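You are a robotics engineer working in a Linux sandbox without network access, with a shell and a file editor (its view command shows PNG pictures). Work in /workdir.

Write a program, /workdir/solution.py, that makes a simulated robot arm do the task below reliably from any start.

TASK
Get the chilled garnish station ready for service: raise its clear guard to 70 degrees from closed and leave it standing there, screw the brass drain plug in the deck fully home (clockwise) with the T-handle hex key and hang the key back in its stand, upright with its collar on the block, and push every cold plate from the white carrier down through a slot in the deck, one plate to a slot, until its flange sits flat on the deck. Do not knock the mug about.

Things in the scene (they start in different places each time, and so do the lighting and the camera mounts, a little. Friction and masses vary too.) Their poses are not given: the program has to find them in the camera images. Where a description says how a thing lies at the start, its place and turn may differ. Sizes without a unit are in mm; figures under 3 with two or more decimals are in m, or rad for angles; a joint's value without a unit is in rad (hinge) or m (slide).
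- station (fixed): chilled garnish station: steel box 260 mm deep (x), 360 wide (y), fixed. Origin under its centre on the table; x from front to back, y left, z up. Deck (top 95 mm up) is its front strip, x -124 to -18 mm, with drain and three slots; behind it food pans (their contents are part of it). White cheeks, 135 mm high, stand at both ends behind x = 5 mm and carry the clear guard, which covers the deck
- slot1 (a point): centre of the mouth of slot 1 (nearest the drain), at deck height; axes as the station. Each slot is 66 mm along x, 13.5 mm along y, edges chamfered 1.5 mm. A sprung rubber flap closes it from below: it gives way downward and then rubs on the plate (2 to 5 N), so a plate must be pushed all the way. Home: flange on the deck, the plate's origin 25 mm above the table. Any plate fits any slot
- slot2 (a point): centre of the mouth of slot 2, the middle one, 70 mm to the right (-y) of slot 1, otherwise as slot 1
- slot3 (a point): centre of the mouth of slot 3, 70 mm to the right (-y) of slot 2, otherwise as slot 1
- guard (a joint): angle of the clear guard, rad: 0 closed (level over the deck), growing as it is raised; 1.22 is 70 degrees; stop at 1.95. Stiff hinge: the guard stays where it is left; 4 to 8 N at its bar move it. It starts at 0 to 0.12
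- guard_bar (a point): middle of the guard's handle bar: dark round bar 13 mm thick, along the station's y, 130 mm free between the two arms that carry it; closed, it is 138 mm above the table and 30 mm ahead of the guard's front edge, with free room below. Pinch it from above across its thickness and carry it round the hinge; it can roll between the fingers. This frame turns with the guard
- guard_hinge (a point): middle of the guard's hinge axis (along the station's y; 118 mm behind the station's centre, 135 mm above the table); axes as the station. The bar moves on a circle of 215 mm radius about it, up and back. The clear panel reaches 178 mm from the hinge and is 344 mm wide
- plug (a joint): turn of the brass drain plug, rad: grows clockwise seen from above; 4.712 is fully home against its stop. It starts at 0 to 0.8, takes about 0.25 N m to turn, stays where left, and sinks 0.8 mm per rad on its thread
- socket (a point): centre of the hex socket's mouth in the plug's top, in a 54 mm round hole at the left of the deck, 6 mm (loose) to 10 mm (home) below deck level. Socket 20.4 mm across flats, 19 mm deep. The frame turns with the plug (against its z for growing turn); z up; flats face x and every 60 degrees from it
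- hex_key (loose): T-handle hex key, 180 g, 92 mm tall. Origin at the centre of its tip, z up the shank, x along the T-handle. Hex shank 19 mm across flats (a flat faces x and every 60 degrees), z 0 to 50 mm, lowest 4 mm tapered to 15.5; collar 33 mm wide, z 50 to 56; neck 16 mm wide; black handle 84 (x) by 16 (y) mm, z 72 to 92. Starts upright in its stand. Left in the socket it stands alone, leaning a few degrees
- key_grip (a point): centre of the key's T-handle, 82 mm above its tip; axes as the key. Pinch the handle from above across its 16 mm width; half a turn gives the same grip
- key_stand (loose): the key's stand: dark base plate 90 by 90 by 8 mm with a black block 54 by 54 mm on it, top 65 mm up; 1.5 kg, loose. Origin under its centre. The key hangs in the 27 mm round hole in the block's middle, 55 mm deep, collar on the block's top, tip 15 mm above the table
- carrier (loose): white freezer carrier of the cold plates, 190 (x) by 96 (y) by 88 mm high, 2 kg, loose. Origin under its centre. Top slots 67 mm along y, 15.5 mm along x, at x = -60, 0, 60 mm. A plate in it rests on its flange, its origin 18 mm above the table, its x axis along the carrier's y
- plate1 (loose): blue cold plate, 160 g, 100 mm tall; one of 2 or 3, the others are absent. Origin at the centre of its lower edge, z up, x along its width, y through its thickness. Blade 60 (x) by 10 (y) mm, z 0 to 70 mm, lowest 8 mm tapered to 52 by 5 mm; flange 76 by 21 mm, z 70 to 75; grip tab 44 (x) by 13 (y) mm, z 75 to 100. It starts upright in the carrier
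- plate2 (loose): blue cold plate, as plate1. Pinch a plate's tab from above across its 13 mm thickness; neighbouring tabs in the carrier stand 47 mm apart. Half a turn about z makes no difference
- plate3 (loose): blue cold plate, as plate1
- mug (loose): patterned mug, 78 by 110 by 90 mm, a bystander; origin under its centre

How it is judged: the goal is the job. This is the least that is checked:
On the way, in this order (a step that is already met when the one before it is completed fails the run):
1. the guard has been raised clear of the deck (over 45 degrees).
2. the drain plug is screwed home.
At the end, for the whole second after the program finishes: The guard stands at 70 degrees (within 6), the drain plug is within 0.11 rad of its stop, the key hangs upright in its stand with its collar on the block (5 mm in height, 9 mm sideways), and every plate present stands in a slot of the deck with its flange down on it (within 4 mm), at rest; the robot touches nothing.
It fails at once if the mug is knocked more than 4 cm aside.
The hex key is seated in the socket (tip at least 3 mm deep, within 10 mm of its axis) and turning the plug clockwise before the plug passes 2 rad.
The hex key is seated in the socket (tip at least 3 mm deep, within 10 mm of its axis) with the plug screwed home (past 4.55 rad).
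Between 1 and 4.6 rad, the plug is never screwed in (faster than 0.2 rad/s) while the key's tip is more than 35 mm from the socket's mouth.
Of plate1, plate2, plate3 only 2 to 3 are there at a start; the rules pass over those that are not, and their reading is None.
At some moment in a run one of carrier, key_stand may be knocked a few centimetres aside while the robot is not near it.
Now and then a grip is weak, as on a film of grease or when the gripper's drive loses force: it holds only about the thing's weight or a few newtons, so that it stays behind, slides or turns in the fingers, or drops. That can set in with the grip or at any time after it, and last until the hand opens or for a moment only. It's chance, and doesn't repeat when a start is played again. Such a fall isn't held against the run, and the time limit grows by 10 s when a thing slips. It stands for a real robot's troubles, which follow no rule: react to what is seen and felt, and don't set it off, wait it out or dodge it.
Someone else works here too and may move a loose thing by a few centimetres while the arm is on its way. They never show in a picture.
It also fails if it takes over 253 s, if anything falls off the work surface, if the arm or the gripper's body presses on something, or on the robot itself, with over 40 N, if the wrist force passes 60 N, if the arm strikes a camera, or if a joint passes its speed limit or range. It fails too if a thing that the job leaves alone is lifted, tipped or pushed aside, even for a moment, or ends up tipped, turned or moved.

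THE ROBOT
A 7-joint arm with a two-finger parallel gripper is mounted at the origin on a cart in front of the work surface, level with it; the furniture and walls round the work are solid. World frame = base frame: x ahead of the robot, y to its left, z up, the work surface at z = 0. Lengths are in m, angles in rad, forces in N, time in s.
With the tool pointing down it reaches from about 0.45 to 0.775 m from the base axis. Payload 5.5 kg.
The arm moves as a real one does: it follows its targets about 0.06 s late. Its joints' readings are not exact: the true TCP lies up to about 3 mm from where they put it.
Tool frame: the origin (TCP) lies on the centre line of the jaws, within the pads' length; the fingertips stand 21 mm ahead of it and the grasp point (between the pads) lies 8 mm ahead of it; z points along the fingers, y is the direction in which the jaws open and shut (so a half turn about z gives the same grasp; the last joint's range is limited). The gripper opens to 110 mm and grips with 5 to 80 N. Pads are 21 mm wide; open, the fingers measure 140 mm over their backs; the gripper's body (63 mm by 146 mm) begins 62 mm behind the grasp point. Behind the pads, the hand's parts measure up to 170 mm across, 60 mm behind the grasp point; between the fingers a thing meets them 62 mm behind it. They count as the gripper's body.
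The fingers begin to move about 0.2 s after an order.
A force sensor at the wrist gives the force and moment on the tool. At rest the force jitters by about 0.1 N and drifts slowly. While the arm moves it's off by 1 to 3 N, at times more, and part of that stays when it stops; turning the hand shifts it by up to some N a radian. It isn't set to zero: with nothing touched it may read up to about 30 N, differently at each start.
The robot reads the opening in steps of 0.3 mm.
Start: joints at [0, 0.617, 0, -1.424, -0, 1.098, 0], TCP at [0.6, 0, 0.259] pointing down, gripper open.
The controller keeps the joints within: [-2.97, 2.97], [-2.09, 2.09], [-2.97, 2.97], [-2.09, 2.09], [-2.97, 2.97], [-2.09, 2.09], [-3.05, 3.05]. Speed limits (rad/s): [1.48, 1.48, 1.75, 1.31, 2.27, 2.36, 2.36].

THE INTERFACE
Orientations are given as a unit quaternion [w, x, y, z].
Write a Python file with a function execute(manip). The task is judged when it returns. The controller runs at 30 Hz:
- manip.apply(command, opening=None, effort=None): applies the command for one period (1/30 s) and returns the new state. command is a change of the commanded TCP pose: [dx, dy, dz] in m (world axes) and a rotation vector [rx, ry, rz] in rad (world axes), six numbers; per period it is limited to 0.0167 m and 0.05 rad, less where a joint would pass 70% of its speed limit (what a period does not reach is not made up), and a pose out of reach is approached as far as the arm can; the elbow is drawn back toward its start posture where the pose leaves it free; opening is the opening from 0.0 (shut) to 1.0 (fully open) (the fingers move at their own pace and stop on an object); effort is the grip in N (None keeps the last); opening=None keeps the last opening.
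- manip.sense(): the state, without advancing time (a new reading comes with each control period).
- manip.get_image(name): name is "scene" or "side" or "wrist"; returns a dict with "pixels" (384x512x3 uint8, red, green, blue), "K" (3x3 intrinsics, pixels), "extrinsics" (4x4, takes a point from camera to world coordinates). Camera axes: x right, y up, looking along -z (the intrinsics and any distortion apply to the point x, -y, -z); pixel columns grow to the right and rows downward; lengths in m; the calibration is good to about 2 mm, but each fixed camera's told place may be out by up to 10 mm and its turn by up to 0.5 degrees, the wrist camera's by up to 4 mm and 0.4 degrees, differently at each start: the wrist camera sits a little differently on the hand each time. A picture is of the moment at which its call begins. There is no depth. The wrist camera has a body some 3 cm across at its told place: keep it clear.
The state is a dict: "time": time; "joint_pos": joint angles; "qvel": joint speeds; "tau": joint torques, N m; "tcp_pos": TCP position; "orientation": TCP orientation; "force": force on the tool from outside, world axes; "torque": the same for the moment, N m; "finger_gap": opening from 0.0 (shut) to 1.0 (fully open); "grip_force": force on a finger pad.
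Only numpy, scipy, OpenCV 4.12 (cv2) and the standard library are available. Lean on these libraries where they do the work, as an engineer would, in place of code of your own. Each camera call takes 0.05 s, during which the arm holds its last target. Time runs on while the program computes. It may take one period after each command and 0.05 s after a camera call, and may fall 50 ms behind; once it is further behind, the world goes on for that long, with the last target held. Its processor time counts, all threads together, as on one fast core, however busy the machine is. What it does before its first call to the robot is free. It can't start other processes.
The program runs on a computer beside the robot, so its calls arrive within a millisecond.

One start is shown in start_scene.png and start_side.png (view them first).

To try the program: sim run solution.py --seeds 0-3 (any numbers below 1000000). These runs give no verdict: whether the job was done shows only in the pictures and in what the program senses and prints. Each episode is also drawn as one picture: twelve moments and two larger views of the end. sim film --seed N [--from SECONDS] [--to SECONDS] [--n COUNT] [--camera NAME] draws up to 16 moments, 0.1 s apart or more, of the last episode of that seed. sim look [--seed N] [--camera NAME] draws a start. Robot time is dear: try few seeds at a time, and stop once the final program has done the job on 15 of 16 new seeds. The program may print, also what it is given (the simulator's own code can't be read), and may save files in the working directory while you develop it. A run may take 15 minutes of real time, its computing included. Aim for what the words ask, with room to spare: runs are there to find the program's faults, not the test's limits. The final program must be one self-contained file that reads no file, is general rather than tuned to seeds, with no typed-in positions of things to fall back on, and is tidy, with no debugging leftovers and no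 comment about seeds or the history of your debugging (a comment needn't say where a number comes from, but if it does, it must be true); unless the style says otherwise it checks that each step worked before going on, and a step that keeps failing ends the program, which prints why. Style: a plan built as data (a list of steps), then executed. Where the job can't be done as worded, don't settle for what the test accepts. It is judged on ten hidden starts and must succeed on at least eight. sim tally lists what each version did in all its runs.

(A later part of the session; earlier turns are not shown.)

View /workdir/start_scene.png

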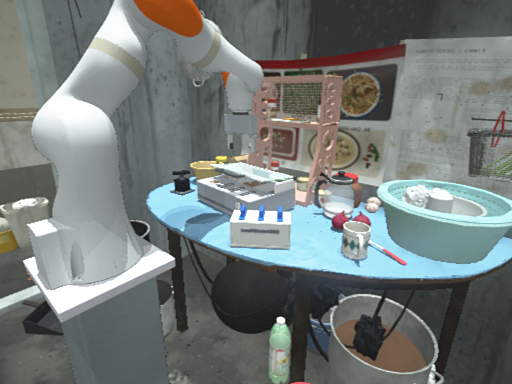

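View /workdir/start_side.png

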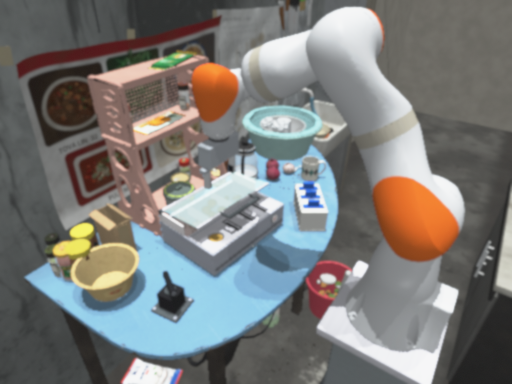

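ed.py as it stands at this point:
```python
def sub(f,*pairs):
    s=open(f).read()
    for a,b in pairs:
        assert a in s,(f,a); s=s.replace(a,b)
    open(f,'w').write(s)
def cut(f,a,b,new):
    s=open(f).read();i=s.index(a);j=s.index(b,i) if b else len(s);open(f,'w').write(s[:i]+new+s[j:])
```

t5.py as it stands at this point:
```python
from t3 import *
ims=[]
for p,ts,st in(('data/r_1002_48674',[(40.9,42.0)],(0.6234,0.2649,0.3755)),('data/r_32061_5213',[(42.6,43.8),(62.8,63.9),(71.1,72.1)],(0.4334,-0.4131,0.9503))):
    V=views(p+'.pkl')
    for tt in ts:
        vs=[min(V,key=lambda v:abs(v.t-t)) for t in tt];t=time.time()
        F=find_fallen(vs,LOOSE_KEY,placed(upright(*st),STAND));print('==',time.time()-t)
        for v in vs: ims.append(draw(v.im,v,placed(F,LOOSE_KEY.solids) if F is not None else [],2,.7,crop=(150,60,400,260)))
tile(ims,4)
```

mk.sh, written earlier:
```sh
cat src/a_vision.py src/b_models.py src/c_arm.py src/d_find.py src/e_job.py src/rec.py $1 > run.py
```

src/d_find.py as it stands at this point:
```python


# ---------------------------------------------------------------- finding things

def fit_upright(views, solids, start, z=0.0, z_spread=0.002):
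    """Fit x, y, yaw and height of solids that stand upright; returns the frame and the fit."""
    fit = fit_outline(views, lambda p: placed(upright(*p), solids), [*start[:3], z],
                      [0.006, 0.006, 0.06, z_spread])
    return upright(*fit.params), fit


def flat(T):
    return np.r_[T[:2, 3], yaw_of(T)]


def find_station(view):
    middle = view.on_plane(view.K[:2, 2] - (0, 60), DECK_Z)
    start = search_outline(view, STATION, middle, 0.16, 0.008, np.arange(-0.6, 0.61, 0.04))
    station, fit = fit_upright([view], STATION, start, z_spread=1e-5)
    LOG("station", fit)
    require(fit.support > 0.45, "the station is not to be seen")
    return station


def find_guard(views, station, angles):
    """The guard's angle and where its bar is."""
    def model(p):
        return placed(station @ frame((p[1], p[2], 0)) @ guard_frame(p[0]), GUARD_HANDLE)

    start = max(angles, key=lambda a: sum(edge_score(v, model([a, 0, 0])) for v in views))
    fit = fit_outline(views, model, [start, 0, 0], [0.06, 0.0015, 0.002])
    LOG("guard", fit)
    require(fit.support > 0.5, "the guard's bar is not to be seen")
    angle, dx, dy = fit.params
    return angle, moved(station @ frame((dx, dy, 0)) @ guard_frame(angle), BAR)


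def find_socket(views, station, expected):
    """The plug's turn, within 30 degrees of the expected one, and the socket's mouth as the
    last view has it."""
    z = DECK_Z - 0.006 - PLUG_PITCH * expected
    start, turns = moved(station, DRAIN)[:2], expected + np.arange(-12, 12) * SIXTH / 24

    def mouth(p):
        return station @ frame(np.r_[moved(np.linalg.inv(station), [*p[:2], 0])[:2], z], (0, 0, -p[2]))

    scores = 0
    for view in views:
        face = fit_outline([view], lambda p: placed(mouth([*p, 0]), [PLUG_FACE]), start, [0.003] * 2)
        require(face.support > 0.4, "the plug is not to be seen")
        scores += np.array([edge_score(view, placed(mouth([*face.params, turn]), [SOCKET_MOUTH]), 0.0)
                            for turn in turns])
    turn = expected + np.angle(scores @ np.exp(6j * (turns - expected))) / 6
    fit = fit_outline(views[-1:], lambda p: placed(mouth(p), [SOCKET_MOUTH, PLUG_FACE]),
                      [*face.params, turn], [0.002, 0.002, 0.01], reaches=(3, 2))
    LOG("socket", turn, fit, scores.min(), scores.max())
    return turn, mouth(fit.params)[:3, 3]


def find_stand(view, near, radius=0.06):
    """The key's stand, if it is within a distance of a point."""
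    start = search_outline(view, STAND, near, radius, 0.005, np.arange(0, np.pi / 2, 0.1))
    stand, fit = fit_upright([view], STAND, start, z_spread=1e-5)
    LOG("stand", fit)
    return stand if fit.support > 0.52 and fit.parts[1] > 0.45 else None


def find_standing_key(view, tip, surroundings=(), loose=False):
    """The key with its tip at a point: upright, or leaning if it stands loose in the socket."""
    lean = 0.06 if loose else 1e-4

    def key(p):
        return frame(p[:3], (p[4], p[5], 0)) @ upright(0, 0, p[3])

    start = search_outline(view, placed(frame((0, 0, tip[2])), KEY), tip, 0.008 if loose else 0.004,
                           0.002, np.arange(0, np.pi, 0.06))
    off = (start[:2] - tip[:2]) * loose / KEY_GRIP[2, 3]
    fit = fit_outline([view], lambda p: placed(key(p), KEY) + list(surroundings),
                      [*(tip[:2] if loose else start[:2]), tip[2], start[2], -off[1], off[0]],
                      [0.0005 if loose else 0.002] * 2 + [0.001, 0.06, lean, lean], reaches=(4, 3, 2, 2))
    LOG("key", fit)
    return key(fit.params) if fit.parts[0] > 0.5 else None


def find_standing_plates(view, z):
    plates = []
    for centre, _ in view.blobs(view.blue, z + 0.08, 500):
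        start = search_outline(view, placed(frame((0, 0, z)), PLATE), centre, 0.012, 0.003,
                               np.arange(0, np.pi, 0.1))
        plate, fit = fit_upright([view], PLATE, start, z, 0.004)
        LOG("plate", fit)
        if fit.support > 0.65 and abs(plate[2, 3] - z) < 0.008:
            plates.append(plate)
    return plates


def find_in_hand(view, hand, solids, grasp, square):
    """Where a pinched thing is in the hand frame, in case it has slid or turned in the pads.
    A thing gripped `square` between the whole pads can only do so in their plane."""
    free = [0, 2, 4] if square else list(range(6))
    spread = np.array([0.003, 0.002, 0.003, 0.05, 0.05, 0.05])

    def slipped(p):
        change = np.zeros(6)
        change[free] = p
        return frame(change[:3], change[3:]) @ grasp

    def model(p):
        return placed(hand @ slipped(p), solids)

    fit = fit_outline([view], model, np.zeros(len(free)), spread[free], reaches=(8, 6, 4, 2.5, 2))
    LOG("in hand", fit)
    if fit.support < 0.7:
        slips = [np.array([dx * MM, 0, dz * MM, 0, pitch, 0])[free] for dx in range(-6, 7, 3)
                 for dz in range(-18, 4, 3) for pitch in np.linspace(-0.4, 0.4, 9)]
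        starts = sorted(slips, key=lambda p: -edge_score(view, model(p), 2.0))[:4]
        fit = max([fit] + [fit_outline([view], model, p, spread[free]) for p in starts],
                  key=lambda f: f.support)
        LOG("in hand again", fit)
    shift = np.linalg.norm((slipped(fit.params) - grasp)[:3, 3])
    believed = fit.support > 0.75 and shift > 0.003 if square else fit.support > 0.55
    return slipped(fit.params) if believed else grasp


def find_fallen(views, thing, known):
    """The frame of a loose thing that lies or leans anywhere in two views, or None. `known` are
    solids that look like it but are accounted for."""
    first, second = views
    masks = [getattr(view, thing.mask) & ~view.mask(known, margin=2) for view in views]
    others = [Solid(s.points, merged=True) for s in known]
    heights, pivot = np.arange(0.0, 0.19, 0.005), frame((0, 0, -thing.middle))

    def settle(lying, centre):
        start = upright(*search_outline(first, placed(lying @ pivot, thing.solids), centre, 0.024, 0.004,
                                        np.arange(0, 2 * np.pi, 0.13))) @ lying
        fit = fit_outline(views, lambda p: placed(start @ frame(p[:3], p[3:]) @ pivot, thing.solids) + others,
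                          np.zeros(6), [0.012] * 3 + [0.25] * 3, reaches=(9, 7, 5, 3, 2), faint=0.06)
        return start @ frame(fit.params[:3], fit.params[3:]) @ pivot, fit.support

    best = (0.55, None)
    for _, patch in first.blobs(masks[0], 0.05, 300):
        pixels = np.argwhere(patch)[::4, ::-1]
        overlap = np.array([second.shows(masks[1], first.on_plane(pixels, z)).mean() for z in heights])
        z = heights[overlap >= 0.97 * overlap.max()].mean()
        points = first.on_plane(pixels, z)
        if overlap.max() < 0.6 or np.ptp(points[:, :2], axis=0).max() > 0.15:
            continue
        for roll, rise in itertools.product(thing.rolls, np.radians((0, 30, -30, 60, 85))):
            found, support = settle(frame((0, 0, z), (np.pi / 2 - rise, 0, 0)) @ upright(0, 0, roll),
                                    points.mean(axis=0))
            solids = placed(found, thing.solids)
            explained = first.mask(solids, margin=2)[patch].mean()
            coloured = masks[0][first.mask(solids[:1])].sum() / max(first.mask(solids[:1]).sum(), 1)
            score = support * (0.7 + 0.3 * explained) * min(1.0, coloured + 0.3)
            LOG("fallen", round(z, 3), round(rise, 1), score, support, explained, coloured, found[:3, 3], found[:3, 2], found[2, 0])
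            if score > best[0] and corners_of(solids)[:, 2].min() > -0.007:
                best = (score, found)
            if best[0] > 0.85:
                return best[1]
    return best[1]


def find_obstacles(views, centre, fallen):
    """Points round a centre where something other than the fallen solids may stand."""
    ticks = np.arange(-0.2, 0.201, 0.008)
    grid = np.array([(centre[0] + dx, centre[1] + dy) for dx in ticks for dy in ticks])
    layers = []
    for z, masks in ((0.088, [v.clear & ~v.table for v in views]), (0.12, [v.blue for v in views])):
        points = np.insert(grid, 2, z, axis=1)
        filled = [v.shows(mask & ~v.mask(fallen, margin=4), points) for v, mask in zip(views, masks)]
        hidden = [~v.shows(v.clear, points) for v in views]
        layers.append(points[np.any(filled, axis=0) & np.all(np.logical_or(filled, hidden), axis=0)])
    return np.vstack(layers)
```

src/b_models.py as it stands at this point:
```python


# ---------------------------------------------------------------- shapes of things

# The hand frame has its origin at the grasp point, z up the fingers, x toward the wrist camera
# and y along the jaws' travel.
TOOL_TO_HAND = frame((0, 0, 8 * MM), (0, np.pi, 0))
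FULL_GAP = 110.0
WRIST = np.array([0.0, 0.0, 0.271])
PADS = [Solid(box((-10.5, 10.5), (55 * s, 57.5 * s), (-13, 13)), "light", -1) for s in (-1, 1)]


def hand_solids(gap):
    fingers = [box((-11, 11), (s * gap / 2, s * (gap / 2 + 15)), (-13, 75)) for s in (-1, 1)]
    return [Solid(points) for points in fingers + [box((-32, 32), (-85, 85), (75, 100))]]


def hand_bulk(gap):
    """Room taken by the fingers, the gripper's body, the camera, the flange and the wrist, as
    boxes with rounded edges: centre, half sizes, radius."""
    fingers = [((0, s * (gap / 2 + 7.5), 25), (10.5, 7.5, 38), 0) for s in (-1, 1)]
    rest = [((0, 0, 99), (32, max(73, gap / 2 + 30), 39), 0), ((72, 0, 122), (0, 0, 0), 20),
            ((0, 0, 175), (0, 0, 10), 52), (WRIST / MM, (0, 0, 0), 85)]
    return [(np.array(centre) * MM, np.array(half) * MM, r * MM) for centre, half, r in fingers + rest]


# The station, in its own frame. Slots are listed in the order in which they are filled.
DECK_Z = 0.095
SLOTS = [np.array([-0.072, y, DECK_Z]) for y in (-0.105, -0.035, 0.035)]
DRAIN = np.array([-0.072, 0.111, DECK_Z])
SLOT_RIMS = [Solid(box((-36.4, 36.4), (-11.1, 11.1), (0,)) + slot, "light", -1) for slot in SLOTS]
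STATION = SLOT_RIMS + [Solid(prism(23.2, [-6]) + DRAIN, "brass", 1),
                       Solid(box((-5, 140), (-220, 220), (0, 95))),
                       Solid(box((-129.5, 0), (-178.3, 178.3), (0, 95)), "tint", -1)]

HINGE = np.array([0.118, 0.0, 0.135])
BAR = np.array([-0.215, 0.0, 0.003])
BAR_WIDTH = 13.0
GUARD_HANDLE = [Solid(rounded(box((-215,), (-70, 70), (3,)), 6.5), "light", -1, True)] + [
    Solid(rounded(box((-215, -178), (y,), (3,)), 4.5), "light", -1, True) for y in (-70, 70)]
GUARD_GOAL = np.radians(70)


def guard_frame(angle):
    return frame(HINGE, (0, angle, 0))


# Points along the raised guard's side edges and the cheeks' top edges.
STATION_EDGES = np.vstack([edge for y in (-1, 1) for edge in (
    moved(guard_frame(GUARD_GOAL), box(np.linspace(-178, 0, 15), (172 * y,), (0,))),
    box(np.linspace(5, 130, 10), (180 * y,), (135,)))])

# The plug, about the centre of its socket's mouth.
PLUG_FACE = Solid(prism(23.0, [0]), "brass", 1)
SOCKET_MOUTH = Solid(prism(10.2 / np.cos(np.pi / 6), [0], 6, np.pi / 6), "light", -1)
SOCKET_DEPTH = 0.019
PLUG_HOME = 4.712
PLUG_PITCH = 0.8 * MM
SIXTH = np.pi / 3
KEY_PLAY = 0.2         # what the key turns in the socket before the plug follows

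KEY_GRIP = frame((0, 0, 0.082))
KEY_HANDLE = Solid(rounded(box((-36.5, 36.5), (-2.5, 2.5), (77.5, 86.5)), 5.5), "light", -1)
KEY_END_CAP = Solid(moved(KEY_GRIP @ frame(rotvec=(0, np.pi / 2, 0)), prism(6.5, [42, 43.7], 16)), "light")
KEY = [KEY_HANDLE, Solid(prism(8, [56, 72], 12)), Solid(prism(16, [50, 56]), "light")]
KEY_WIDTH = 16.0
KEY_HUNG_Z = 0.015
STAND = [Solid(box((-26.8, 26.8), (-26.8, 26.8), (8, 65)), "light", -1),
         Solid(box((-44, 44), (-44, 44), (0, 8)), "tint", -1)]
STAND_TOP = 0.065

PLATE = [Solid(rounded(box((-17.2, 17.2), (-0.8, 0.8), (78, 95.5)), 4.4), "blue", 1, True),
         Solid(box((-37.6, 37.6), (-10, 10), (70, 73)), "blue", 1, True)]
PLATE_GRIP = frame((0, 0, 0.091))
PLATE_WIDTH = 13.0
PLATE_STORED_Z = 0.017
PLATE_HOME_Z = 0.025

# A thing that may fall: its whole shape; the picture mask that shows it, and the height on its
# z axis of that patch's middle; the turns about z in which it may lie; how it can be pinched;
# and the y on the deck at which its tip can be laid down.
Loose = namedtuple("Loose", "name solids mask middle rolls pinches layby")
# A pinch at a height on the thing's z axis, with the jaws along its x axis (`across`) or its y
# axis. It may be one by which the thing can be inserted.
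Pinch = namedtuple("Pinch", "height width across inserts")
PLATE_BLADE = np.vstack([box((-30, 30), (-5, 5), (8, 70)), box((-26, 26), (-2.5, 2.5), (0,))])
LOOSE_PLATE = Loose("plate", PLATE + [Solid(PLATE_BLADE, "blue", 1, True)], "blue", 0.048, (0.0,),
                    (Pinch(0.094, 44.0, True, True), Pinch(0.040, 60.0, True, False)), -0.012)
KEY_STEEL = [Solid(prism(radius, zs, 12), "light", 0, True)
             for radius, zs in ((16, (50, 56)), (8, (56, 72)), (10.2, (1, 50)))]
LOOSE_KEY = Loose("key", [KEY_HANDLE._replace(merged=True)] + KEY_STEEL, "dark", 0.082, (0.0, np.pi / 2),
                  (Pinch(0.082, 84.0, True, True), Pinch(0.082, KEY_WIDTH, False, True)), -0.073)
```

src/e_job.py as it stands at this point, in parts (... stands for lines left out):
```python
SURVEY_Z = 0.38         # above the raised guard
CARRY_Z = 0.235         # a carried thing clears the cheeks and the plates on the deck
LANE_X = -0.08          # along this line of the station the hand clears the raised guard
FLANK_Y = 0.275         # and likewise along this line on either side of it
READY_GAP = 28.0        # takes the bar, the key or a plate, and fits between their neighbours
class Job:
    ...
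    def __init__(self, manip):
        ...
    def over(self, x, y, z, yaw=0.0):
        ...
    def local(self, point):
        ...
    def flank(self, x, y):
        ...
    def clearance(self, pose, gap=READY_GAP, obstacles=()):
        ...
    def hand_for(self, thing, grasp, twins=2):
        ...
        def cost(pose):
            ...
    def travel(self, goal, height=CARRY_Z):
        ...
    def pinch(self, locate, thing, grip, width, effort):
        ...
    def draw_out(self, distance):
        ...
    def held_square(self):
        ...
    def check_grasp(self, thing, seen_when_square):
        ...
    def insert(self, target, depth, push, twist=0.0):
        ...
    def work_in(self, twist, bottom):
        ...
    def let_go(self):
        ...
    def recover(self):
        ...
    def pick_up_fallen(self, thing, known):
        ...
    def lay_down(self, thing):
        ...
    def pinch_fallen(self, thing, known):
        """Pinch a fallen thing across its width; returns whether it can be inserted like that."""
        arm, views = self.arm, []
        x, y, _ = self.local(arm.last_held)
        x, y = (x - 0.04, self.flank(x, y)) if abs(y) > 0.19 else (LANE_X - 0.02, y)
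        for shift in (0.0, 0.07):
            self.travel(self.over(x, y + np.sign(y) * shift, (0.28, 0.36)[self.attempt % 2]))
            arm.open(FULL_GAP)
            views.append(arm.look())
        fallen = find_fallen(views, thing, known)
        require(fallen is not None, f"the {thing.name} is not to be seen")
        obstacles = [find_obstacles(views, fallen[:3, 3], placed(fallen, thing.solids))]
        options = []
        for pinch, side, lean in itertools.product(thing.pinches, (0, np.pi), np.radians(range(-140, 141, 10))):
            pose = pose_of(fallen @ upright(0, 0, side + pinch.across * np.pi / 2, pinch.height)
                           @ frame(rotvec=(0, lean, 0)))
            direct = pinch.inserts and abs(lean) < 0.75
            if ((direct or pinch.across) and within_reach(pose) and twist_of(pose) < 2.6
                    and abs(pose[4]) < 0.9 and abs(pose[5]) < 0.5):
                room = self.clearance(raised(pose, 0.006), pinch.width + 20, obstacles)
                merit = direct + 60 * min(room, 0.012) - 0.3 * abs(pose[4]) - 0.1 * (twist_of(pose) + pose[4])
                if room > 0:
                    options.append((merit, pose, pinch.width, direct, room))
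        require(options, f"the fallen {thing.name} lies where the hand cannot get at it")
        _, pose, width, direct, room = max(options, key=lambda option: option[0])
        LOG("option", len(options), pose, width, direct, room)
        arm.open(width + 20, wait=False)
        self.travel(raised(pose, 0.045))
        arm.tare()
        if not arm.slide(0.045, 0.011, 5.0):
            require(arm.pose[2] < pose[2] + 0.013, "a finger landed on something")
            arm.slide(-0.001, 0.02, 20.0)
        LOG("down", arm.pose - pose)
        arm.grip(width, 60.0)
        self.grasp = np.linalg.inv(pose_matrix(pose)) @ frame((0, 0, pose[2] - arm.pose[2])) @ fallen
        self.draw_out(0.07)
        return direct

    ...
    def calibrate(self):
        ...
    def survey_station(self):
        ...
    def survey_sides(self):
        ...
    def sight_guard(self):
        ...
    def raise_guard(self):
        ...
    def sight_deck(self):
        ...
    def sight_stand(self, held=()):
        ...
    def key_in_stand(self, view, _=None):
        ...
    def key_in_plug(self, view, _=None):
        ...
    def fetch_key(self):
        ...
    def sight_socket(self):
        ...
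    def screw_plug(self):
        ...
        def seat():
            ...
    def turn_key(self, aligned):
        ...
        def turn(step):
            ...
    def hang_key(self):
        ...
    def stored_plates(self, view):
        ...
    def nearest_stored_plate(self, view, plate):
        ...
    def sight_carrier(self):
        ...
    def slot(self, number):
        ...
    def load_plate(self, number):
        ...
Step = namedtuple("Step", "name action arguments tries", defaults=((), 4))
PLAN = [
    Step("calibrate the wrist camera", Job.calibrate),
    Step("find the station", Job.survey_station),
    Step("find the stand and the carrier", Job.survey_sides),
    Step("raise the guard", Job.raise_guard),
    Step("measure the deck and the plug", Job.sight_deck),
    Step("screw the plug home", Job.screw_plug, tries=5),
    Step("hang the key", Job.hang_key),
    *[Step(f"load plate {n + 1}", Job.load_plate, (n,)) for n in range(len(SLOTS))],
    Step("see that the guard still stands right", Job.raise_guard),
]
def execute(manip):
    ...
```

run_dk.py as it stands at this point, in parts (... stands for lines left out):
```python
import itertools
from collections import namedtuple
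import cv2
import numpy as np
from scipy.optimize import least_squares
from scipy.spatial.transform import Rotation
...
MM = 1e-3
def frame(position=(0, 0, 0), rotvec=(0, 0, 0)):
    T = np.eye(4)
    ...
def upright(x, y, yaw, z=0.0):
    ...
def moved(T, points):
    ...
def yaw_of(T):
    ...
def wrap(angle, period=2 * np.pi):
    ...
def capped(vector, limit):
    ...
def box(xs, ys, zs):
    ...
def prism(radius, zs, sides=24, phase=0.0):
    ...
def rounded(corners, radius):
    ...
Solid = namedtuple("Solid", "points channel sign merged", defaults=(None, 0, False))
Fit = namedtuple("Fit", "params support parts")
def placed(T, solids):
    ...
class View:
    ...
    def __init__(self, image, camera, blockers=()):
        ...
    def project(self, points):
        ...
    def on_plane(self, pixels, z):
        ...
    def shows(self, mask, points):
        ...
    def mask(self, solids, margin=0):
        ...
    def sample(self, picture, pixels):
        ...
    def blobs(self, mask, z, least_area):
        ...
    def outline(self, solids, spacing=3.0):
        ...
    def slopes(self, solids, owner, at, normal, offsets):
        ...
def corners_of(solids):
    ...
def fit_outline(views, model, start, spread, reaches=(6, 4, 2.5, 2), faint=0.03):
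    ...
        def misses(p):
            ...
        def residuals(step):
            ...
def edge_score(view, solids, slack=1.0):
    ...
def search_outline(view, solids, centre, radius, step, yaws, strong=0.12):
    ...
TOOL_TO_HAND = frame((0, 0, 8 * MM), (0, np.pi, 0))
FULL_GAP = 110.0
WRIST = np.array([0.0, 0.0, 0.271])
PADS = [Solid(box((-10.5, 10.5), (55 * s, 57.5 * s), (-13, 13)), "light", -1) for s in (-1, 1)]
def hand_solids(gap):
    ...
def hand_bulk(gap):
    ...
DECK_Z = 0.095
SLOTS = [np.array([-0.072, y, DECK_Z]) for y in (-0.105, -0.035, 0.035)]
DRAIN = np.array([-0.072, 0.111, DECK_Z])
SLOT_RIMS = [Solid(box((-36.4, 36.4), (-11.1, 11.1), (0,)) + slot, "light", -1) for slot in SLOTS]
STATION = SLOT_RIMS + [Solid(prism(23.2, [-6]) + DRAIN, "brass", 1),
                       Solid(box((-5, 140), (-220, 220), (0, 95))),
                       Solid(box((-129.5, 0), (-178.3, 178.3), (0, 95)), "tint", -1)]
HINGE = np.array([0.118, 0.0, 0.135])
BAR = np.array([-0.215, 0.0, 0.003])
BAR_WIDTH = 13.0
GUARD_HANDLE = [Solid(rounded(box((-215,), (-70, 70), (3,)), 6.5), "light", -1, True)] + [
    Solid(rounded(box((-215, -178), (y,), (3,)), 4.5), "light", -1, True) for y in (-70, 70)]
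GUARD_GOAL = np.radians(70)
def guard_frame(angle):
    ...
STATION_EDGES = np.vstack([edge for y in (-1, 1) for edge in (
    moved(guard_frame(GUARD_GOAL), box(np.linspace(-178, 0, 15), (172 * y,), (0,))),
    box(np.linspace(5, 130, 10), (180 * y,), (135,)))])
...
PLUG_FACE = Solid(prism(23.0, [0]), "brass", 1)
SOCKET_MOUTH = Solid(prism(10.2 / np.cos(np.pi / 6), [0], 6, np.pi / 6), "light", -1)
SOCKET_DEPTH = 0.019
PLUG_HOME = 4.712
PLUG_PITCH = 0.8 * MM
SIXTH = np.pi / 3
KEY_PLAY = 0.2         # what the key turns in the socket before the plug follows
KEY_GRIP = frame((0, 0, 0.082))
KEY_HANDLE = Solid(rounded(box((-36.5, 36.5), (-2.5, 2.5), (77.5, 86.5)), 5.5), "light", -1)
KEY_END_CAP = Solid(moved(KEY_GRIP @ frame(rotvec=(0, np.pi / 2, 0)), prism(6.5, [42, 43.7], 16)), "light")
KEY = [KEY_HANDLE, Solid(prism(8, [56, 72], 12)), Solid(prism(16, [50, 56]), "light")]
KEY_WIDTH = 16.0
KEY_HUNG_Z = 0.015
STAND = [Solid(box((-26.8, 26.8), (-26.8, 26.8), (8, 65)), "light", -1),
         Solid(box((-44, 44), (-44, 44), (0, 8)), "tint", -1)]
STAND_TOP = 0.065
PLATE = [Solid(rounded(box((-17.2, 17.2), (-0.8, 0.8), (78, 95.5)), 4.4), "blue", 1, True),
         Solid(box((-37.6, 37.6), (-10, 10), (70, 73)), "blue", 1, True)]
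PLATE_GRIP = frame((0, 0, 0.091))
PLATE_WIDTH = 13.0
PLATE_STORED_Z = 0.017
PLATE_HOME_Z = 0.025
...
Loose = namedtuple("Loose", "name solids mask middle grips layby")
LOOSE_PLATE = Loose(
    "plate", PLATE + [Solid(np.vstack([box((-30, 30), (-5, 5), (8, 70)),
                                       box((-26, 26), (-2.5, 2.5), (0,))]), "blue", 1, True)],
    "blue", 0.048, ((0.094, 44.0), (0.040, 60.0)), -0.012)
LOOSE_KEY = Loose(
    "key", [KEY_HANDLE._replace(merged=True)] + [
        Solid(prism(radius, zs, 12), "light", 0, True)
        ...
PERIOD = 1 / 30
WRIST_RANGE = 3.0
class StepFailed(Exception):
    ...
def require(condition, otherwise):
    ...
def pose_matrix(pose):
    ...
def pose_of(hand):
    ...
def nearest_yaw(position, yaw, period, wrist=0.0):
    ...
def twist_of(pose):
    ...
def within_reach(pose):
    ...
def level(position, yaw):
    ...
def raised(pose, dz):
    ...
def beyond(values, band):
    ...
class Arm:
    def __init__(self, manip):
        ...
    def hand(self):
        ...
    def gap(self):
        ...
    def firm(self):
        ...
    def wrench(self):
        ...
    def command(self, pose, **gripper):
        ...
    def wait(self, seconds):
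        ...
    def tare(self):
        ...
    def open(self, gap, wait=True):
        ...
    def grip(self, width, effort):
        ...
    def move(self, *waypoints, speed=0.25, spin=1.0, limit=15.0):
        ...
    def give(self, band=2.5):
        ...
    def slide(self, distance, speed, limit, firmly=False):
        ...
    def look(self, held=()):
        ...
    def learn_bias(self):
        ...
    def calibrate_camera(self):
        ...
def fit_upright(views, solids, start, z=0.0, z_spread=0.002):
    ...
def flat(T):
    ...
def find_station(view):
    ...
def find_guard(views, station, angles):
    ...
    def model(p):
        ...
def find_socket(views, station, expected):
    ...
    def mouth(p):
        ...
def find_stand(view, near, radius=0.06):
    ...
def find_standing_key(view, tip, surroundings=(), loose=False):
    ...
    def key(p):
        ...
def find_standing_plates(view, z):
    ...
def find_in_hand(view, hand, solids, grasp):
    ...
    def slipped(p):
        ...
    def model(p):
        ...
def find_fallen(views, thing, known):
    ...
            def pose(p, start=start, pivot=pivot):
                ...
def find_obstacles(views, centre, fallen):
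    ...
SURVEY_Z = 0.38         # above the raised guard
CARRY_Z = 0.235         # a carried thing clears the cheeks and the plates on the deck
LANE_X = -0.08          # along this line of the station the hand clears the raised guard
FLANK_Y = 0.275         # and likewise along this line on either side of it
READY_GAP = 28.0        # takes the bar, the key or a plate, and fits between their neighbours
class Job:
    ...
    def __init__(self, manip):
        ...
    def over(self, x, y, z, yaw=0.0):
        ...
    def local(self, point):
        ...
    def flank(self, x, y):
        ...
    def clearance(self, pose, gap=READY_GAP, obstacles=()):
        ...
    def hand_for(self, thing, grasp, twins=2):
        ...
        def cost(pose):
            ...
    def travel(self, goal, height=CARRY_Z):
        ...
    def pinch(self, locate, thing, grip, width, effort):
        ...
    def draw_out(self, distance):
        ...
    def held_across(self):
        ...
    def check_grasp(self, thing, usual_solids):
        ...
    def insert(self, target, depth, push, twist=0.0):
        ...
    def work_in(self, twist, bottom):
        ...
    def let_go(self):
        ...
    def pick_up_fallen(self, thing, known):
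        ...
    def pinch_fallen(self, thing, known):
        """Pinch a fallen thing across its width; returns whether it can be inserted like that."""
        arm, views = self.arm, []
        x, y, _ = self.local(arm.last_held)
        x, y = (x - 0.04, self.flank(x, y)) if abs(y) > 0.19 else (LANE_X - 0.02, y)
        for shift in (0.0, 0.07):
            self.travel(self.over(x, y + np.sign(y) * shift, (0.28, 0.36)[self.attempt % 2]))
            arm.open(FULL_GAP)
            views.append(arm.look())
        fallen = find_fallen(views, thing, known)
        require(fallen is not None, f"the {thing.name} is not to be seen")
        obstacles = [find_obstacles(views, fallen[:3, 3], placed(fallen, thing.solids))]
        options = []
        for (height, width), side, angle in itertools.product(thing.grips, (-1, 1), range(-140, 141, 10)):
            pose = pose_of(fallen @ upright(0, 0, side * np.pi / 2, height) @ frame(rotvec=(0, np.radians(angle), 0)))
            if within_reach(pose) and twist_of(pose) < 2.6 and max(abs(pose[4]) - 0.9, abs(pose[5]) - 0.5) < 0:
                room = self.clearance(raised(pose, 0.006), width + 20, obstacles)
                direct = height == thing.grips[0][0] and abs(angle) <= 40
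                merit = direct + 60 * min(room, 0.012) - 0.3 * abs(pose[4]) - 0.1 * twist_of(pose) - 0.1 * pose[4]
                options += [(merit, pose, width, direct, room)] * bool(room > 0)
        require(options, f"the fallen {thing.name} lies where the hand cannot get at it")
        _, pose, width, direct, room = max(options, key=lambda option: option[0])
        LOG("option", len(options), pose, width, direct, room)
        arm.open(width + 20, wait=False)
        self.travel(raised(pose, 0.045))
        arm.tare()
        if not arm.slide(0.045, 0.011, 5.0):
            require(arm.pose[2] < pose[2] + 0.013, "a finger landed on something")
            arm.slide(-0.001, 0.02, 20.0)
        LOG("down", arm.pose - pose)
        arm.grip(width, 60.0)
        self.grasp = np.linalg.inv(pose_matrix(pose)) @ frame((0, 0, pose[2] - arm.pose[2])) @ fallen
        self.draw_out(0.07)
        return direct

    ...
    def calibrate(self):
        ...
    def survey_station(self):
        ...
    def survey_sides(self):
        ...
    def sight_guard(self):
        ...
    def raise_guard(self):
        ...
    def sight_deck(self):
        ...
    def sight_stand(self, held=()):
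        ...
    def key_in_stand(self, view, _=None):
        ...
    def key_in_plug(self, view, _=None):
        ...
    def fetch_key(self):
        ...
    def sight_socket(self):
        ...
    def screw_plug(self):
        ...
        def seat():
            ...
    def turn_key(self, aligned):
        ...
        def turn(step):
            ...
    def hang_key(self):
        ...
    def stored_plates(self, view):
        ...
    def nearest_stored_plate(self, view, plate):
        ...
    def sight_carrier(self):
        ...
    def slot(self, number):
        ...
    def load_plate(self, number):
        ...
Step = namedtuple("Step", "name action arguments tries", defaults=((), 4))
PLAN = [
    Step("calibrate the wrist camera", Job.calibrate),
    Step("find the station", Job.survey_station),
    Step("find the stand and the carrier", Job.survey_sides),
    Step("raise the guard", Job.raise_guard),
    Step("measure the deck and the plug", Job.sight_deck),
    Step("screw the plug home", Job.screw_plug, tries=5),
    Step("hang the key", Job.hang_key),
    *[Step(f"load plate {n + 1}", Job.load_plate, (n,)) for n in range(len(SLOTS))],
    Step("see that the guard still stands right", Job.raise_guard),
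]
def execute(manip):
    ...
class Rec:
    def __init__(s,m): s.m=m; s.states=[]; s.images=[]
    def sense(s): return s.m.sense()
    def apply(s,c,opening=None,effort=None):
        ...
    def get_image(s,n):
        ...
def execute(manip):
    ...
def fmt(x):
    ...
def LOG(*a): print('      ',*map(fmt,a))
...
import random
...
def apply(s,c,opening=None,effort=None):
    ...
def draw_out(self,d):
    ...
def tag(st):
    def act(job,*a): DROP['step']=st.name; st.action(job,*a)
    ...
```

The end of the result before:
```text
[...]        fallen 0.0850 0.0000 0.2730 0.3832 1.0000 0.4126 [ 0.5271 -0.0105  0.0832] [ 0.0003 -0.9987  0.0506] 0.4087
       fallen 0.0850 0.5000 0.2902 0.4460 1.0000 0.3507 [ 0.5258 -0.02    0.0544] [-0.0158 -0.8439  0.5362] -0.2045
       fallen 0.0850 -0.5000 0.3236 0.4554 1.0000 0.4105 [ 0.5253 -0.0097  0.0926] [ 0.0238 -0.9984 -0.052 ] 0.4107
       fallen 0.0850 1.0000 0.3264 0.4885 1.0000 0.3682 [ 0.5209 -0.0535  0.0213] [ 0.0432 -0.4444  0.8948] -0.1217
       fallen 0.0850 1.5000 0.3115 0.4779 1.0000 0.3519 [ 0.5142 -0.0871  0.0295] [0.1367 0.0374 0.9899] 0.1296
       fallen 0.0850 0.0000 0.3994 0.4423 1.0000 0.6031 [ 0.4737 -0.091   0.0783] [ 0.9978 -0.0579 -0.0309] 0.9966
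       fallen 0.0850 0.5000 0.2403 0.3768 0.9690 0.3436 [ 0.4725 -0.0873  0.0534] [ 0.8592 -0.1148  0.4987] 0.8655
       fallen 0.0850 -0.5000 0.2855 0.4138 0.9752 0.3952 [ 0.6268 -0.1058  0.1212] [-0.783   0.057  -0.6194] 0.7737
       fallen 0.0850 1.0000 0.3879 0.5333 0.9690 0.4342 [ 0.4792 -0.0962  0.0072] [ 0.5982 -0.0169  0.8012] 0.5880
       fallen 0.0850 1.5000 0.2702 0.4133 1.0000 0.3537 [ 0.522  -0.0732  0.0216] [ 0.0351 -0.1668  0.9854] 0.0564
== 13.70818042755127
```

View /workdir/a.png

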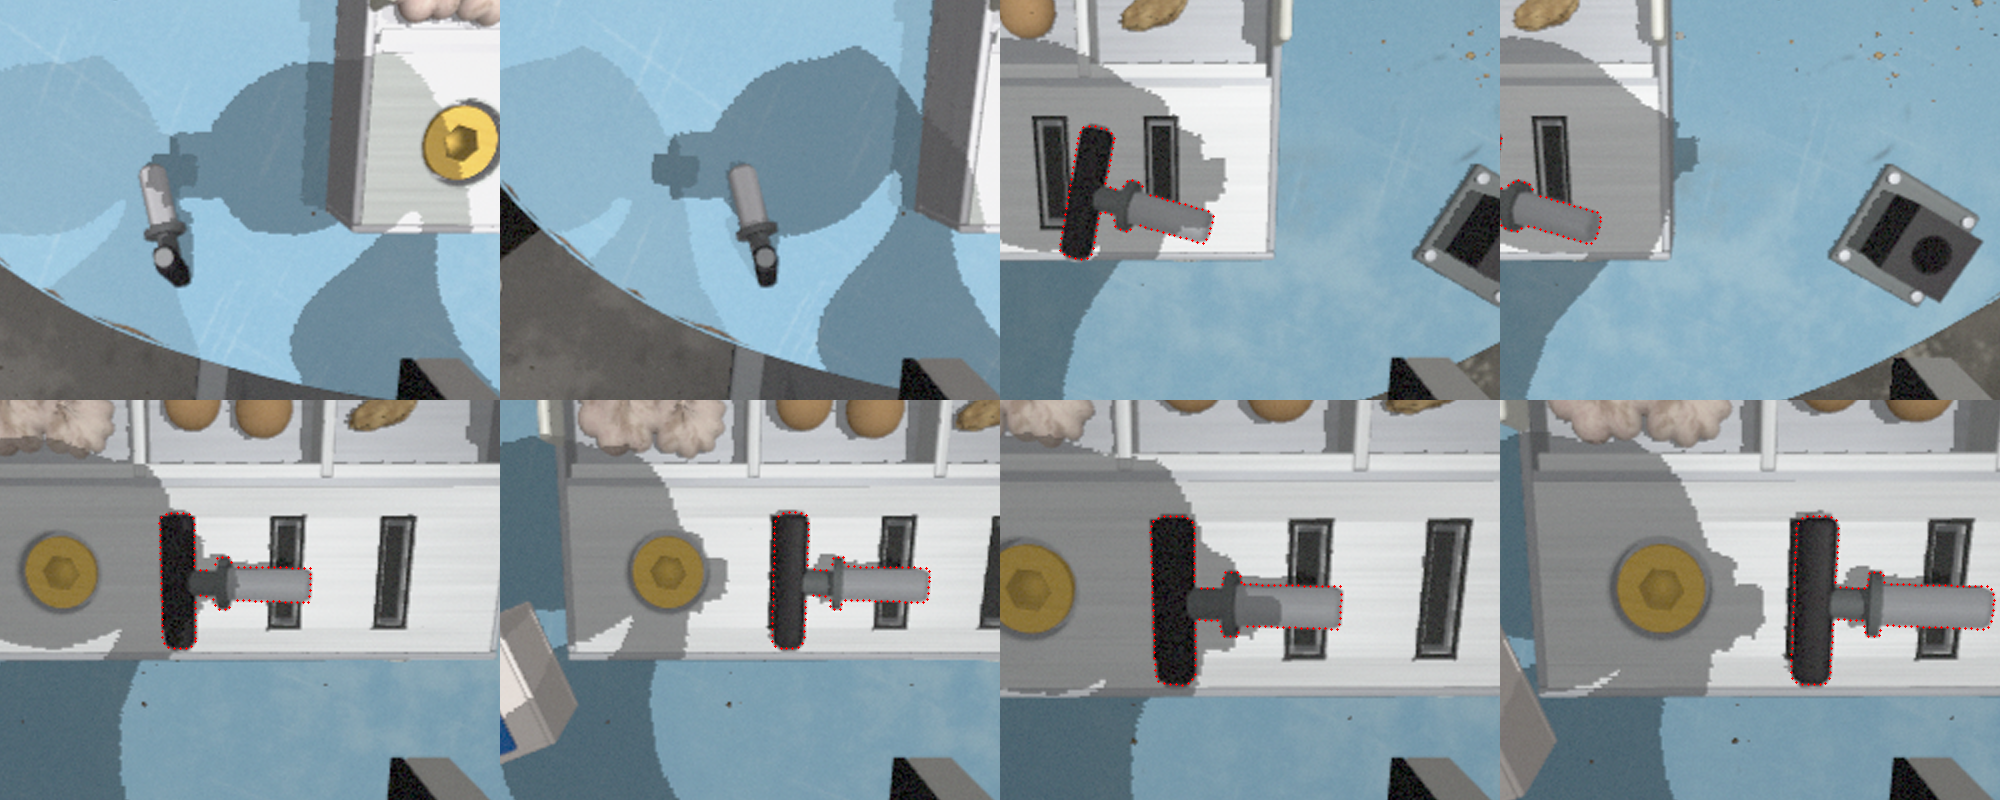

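```bash
cd /workdir; python3 - <<'E'
from ed import *
sub('src/d_find.py',('''    def settle(lying, centre):
        start = upright(*search_outline(first, placed(lying @ pivot, thing.solids), centre, 0.024, 0.004,
                                        np.arange(0, 2 * np.pi, 0.13))) @ lying
''','''    def settle(lying, pixel):
        lying[2, 3] -= min(0.0, corners_of(placed(lying @ pivot, thing.solids))[:, 2].min())
        start = upright(*search_outline(first, placed(lying @ pivot, thing.solids),
                                        first.on_plane(pixel, lying[2, 3]), 0.024, 0.004,
                                        np.arange(0, 2 * np.pi, 0.13))) @ lying
'''),("points.mean(axis=0))\n            solids","pixels.mean(axis=0))\n            solids"),
('''            LOG("fallen", round''','''            if score > .5: LOG("fallen", round'''),("if best[0] > 0.85:","if best[0] > 0.82:"))
sub('src/b_models.py',("axis. It may be one by which the thing can be inserted.","axis. The thing can be inserted by it if the hand leans from that axis by `lean` degrees at most."),
('"height width across inserts"','"height width across lean"'),("44.0, True, True)","44.0, True, 40)"),("60.0, True, False)","60.0, True, -1)"),("84.0, True, True)","84.0, True, 50)"),("KEY_WIDTH, False, True)","KEY_WIDTH, False, 40)"))
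sub('src/e_job.py',("np.radians(range(-140, 141, 10))):","range(-140, 141, 10)):"),("frame(rotvec=(0, lean, 0))","frame(rotvec=(0, np.radians(lean), 0))"),("pinch.inserts and abs(lean) < 0.75","abs(lean) <= pinch.lean"),("abs(pose[4]) < 0.9 and","abs(pose[4]) < 0.98 and"))
E
sh mk.sh; python3 t5.py | cut -c1-150; sh mk.sh src/dk.py; cp run.py run_dk.py; sh mk.sh;  sim run run_dk.py --seeds 8,10,11,12 > log_dk.txt 2>&1;  grep -hvE "^ +(plate|stand|key|station|deck|guard|socket) |done: (ca|fi|ra|me)" log_dk.txt
```

```text
       fallen 0.0270 0.5000 0.6043 0.7033 1.0000 0.5592 [ 0.4425  0.2501 -0.0014] [-0.8475 -0.2838  0.4486] 0.8934
       fallen 0.0270 -0.5000 0.5252 0.6042 1.0000 0.5692 [0.4441 0.2523 0.0019] [-0.9286 -0.3564  0.1037] 0.9938
== 9.634458065032959
       fallen 0.1020 0.0000 0.8776 0.9503 0.7452 0.8923 [ 0.4893 -0.1866  0.1232] [ 0.3247  0.9192 -0.2229] -0.0005
== 0.4883418083190918
       fallen 0.1050 0.0000 0.7917 0.7917 1.0000 0.9015 [ 0.525  -0.1008  0.1262] [ 0.0984  0.966  -0.2391] -0.0129
       fallen 0.1050 0.5000 0.6489 0.6489 1.0000 0.9006 [ 0.5217 -0.102   0.1012] [0.1409 0.9872 0.0749] 0.1644
       fallen 0.1050 -0.5000 0.8000 0.8000 1.0000 0.8992 [ 0.5254 -0.1003  0.128 ] [ 0.0943  0.961  -0.26  ] 0.0025
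       fallen 0.1050 1.0000 0.6719 0.6746 0.9866 0.9203 [ 0.5306 -0.0626  0.0401] [0.0398 0.5002 0.865 ] -0.0077
== 15.863888025283813
       fallen 0.1030 0.0000 0.8245 0.8245 1.0000 0.9645 [ 0.5245 -0.1017  0.1228] [ 0.1031  0.9733 -0.2053] -0.0302
== 0.3276398181915283
seed 8: ran (57.26 s, 9.88 s of it while the program computed)
  peaks (forces smoothed over 0.04 s; joint_speed as a share of its limit): {'wrist_N': 10.98, 'joint_speed': 0.7}; upsets: ['key_stand knocked at 14.5 s']
  printed:
    data/r_1002_26765
           pinch [0.0821 0.3179 0.0968] 0.0731
       DROP at 36.3417 [0.5076 0.2589 0.2429]
      36.9 s  failed to screw the plug home: the grip gave way
           fallen 0.0300 0.0000 0.5413 0.6020 1.0000 0.5992 [0.4437 0.2523 0.0009] [-0.9249 -0.3546  0.137 ] 0.9903
           fallen 0.0300 0.5000 0.6152 0.7033 1.0000 0.5747 [0.4425 0.2514 0.0001] [-0.8429 -0.3008  0.4461] 0.8949
           fallen 0.0300 -0.5000 0.5415 0.6458 1.0000 0.5385 [0.4441 0.2536 0.0041] [-0.922  -0.3813  0.0673] 0.9959
      42.1 s  failed to screw the plug home: the key is not to be seen
           fallen 0.0180 0.5000 0.6343 0.7227 1.0000 0.5777 [0.4442 0.2529 0.0061] [-0.8435 -0.3167  0.4338] 0.9010
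      51.2 s  failed to screw the plug home: the fallen key lies where the hand cannot get at it
    Giving up: could not screw the plug home in 3 tries.
seed 10: ran (78.68 s, 1.63 s of it while the program computed)
  peaks (forces smoothed over 0.04 s; joint_speed as a share of its limit): {'wrist_N': 15.69, 'joint_speed': 0.65}; upsets: ['carrier knocked at 15.1 s']
  printed:
    data/r_32061_22313
           pinch [-0.1342 -0.3662  0.0968] 0.1592
      38.3 s  failed to screw the plug home: the grip has weakened
           pinch [-0.134  -0.3663  0.0968] 0.1591
           in hand Fit([-0.0001 -0.001   0.0028] 0.98 [1.   0.97 0.   1.  ])
           insert (0, 0) True -0.0077 [-0.0783 -0.2401 -0.2949  0.0005  0.0022 -0.0005] [ 0.    -0.    -0.013  0.     0.     0.   ]
           inserted [-1.1094 -0.197  12.2324 -0.0774  0.4122  0.0067] [ 0.     -0.     -0.0007  0.      0.      0.    ] 15.8310 49.9976
           stop 4.7910 [ 1.7544 -0.4367 -0.9669 -0.4309 -1.3281  1.9279] 15.8310 [ 0.3586  0.6871 -0.3612 -1.666   0.3044  0.8441  1.8126]
      67.5 s  done: screw the plug home
           hang [-0.1342 -0.3658  0.097 ] 0.1571
           in hand Fit([0.0001 0.0009 0.0234] 0.74 [1.   0.62 0.   0.43])
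           insert (0, 0) True -0.0077 [-0.1589 -0.2673 -0.2887  0.0032 -0.      0.0019] [ 0.    -0.    -0.013  0.     0.     0.   ]
           inserted [-2.1153  1.8195 14.8619  0.5006  0.4109  0.0174] [ 0.     -0.     -0.0006  0.      0.      0.    ] 15.8310 49.9979
      77.2 s  done: hang the key
seed 11: ran (80.53 s, 4.0 s of it while the program computed)
  peaks (forces smoothed over 0.04 s; joint_speed as a share of its limit): {'wrist_N': 11.99, 'joint_speed': 0.53}; upsets: ['key_stand knocked at 21.6 s']
  printed:
    data/r_9146_64589
           pinch [-0.0943  0.3087  0.0969] 0.0955
       DROP at 35.4083 [0.5079 0.1913 0.2429]
      36.0 s  failed to screw the plug home: the grip gave way
           fallen 0.0660 0.0000 0.5232 0.5232 1.0000 0.7601 [0.4193 0.1992 0.0538] [ 0.9522 -0.2564 -0.1659] -0.0866
           fallen 0.0660 0.5000 0.7426 0.7426 1.0000 0.7514 [ 0.4646  0.1852 -0.0083] [ 0.4257 -0.0877  0.9006] -0.0255
           fallen 0.0660 -0.5000 0.5324 0.5324 1.0000 0.7952 [0.4357 0.1927 0.077 ] [ 0.7265 -0.1783 -0.6636] 0.0184
           fallen 0.0660 1.0000 0.8105 0.8105 1.0000 0.7308 [ 0.4652  0.187  -0.0022] [ 0.4262 -0.1098  0.898 ] -0.0035
           fallen 0.0660 1.5000 1.0000 1.0000 1.0000 0.7363 [0.5024 0.1791 0.0008] [-0.0084 -0.0079  0.9999] -0.0098
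           option 18 [ 0.5017  0.1784  0.0828  1.3122 -0.0098 -0.0061] 16.0000 True 0.0290
           down [ 0.  0.  0. -0.  0.  0.]
           in hand Fit([ 0.0005 -0.0024 -0.0456] 0.77 [0.   0.71 0.   1.  ])
           insert (0, 0) True -0.0078 [-3.7428  1.055   0.0256  0.2839  1.0241 -0.0014] [-0.0001  0.     -0.013   0.     -0.      0.    ]
           inserted [-4.353   0.2119 15.7606  0.0513  1.0982 -0.014 ] [-0.0005  0.     -0.0017  0.     -0.      0.    ] 15.5533 59.9992
           stop 4.7706 [-3.9617 -2.0358  2.3153 -0.7306  0.8472  0.4221] 15.5533 [ 0.3887  0.607  -0.3642 -1.8095  0.3567  0.7684  1.7893]
      69.7 s  done: screw the plug home
           hang [-0.0968  0.31    0.0994] 0.0910
           in hand Fit([-0.0004 -0.0006 -0.0047] 0.69 [0.  0.6 0.  1. ])
           in hand again Fit([-0.0004 -0.0006 -0.0047] 0.69 [0.  0.6 0.  1. ])
           insert (0, 0) True -0.0077 [ 0.897   0.2197  0.1135  0.0959 -0.2519 -0.0083] [ 0.     0.    -0.013  0.     0.     0.   ]
           inserted [-1.5925 -0.6854 11.5536 -0.1419  0.2007 -0.0041] [ 0.      0.     -0.0009  0.      0.      0.    ] 15.5533 59.9993
      79.0 s  done: hang the key
seed 12: ran (76.03 s, 19.18 s of it while the program computed)
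  peaks (forces smoothed over 0.04 s; joint_speed as a share of its limit): {'wrist_N': 37.94, 'joint_speed': 0.61}; upsets: ['carrier knocked at 14.1 s']
  printed:
    data/r_24072_225
           pinch [ 0.0545 -0.2519  0.097 ] 0.0185
       DROP at 37.0417 [ 0.4733 -0.2921  0.243 ]
      37.6 s  failed to screw the plug home: the grip gave way
           fallen 0.0120 0.0000 0.7303 0.7303 1.0000 0.7765 [ 0.4868 -0.4008  0.0066] [-0.9184  0.3957 -0.0052] 0.2991
           fallen 0.0120 0.5000 0.7862 0.7862 1.0000 0.7387 [ 0.4819 -0.4035 -0.0116] [-0.8385  0.446   0.313 ] 0.1781
           fallen 0.0120 -0.5000 0.7568 0.7568 1.0000 0.7368 [ 0.485  -0.395   0.0406] [-0.8804  0.3333 -0.3373] 0.1793
           fallen 0.0120 1.0000 0.7692 0.7692 1.0000 0.7911 [ 0.4434 -0.3847 -0.0514] [-0.3466  0.2331  0.9086] 0.0714
           fallen 0.0120 1.5000 0.6076 0.6076 1.0000 0.7956 [ 0.4185 -0.3796 -0.0398] [0.0096 0.2292 0.9733] 0.2145
           fallen 0.0120 0.5000 0.6463 0.6463 1.0000 0.8288 [ 0.4041 -0.4108 -0.0356] [0.1564 0.6089 0.7777] 0.6255
           fallen 0.0120 1.0000 0.6196 0.6196 1.0000 0.7748 [ 0.417  -0.399  -0.0347] [0.0233 0.4639 0.8856] 0.4430
           fallen 0.0120 1.5000 0.5122 0.5122 1.0000 0.8087 [ 0.4204 -0.3422 -0.0265] [ 0.0071 -0.2268  0.9739] 0.1993
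           fallen 0.0950 0.0000 0.5642 0.6016 1.0000 0.6378 [ 0.4396 -0.1428  0.0951] [ 0.9947 -0.102  -0.0147] 0.9676
           fallen 0.0950 -0.5000 0.5468 0.5794 1.0000 0.6438 [ 0.4394 -0.1424  0.0932] [ 0.9955 -0.093  -0.0165] 0.9690
           fallen 0.0950 1.0000 0.5685 0.5960 0.9630 0.6646 [ 0.4481 -0.1333  0.0087] [ 0.5639 -0.11    0.8185] 0.5664
           option 4 [ 0.4128 -0.3677  0.0129 -0.4587  0.1708 -0.1829] 84.0000 False 0.0043
           down [-0.      0.      0.0136  0.      0.      0.    ]
      62.5 s  failed to screw the plug home: the jaws closed to 41.1 mm, not 84
           fallen 0.0150 0.0000 0.7119 0.7119 1.0000 0.8063 [ 0.484  -0.4144 -0.0102] [-0.9101  0.3079  0.2775] 0.0724
           fallen 0.0150 0.5000 0.7333 0.7333 1.0000 0.7753 [ 0.4827 -0.416  -0.0135] [-0.8963  0.3318  0.2942] 0.2510
           fallen 0.0150 -0.5000 0.7978 0.7978 1.0000 0.8092 [ 0.4844 -0.4153  0.0255] [-0.9347  0.2847 -0.2127] 0.0525
           fallen 0.0150 1.0000 0.5422 0.5478 0.9655 0.7535 [ 0.4157 -0.4211 -0.0299] [0.0293 0.522  0.8524] 0.5185
           fallen 0.0880 0.0000 0.5101 0.5119 1.0000 0.6964 [ 0.4399 -0.1417  0.0942] [ 0.9916 -0.1284 -0.0152] 0.9929
      70.1 s  failed to screw the plug home: the fallen key lies where the hand cannot get at it
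    Giving up: could not screw the plug home in 3 tries.
seed 8 drawn, picture: /workdir/pics/film_30_8.png
seed 10 drawn, picture: /workdir/pics/film_30_10.png
seed 11 drawn, picture: /workdir/pics/film_30_11.png
seed 12 drawn, picture: /workdir/pics/film_30_12.png
4 run
```

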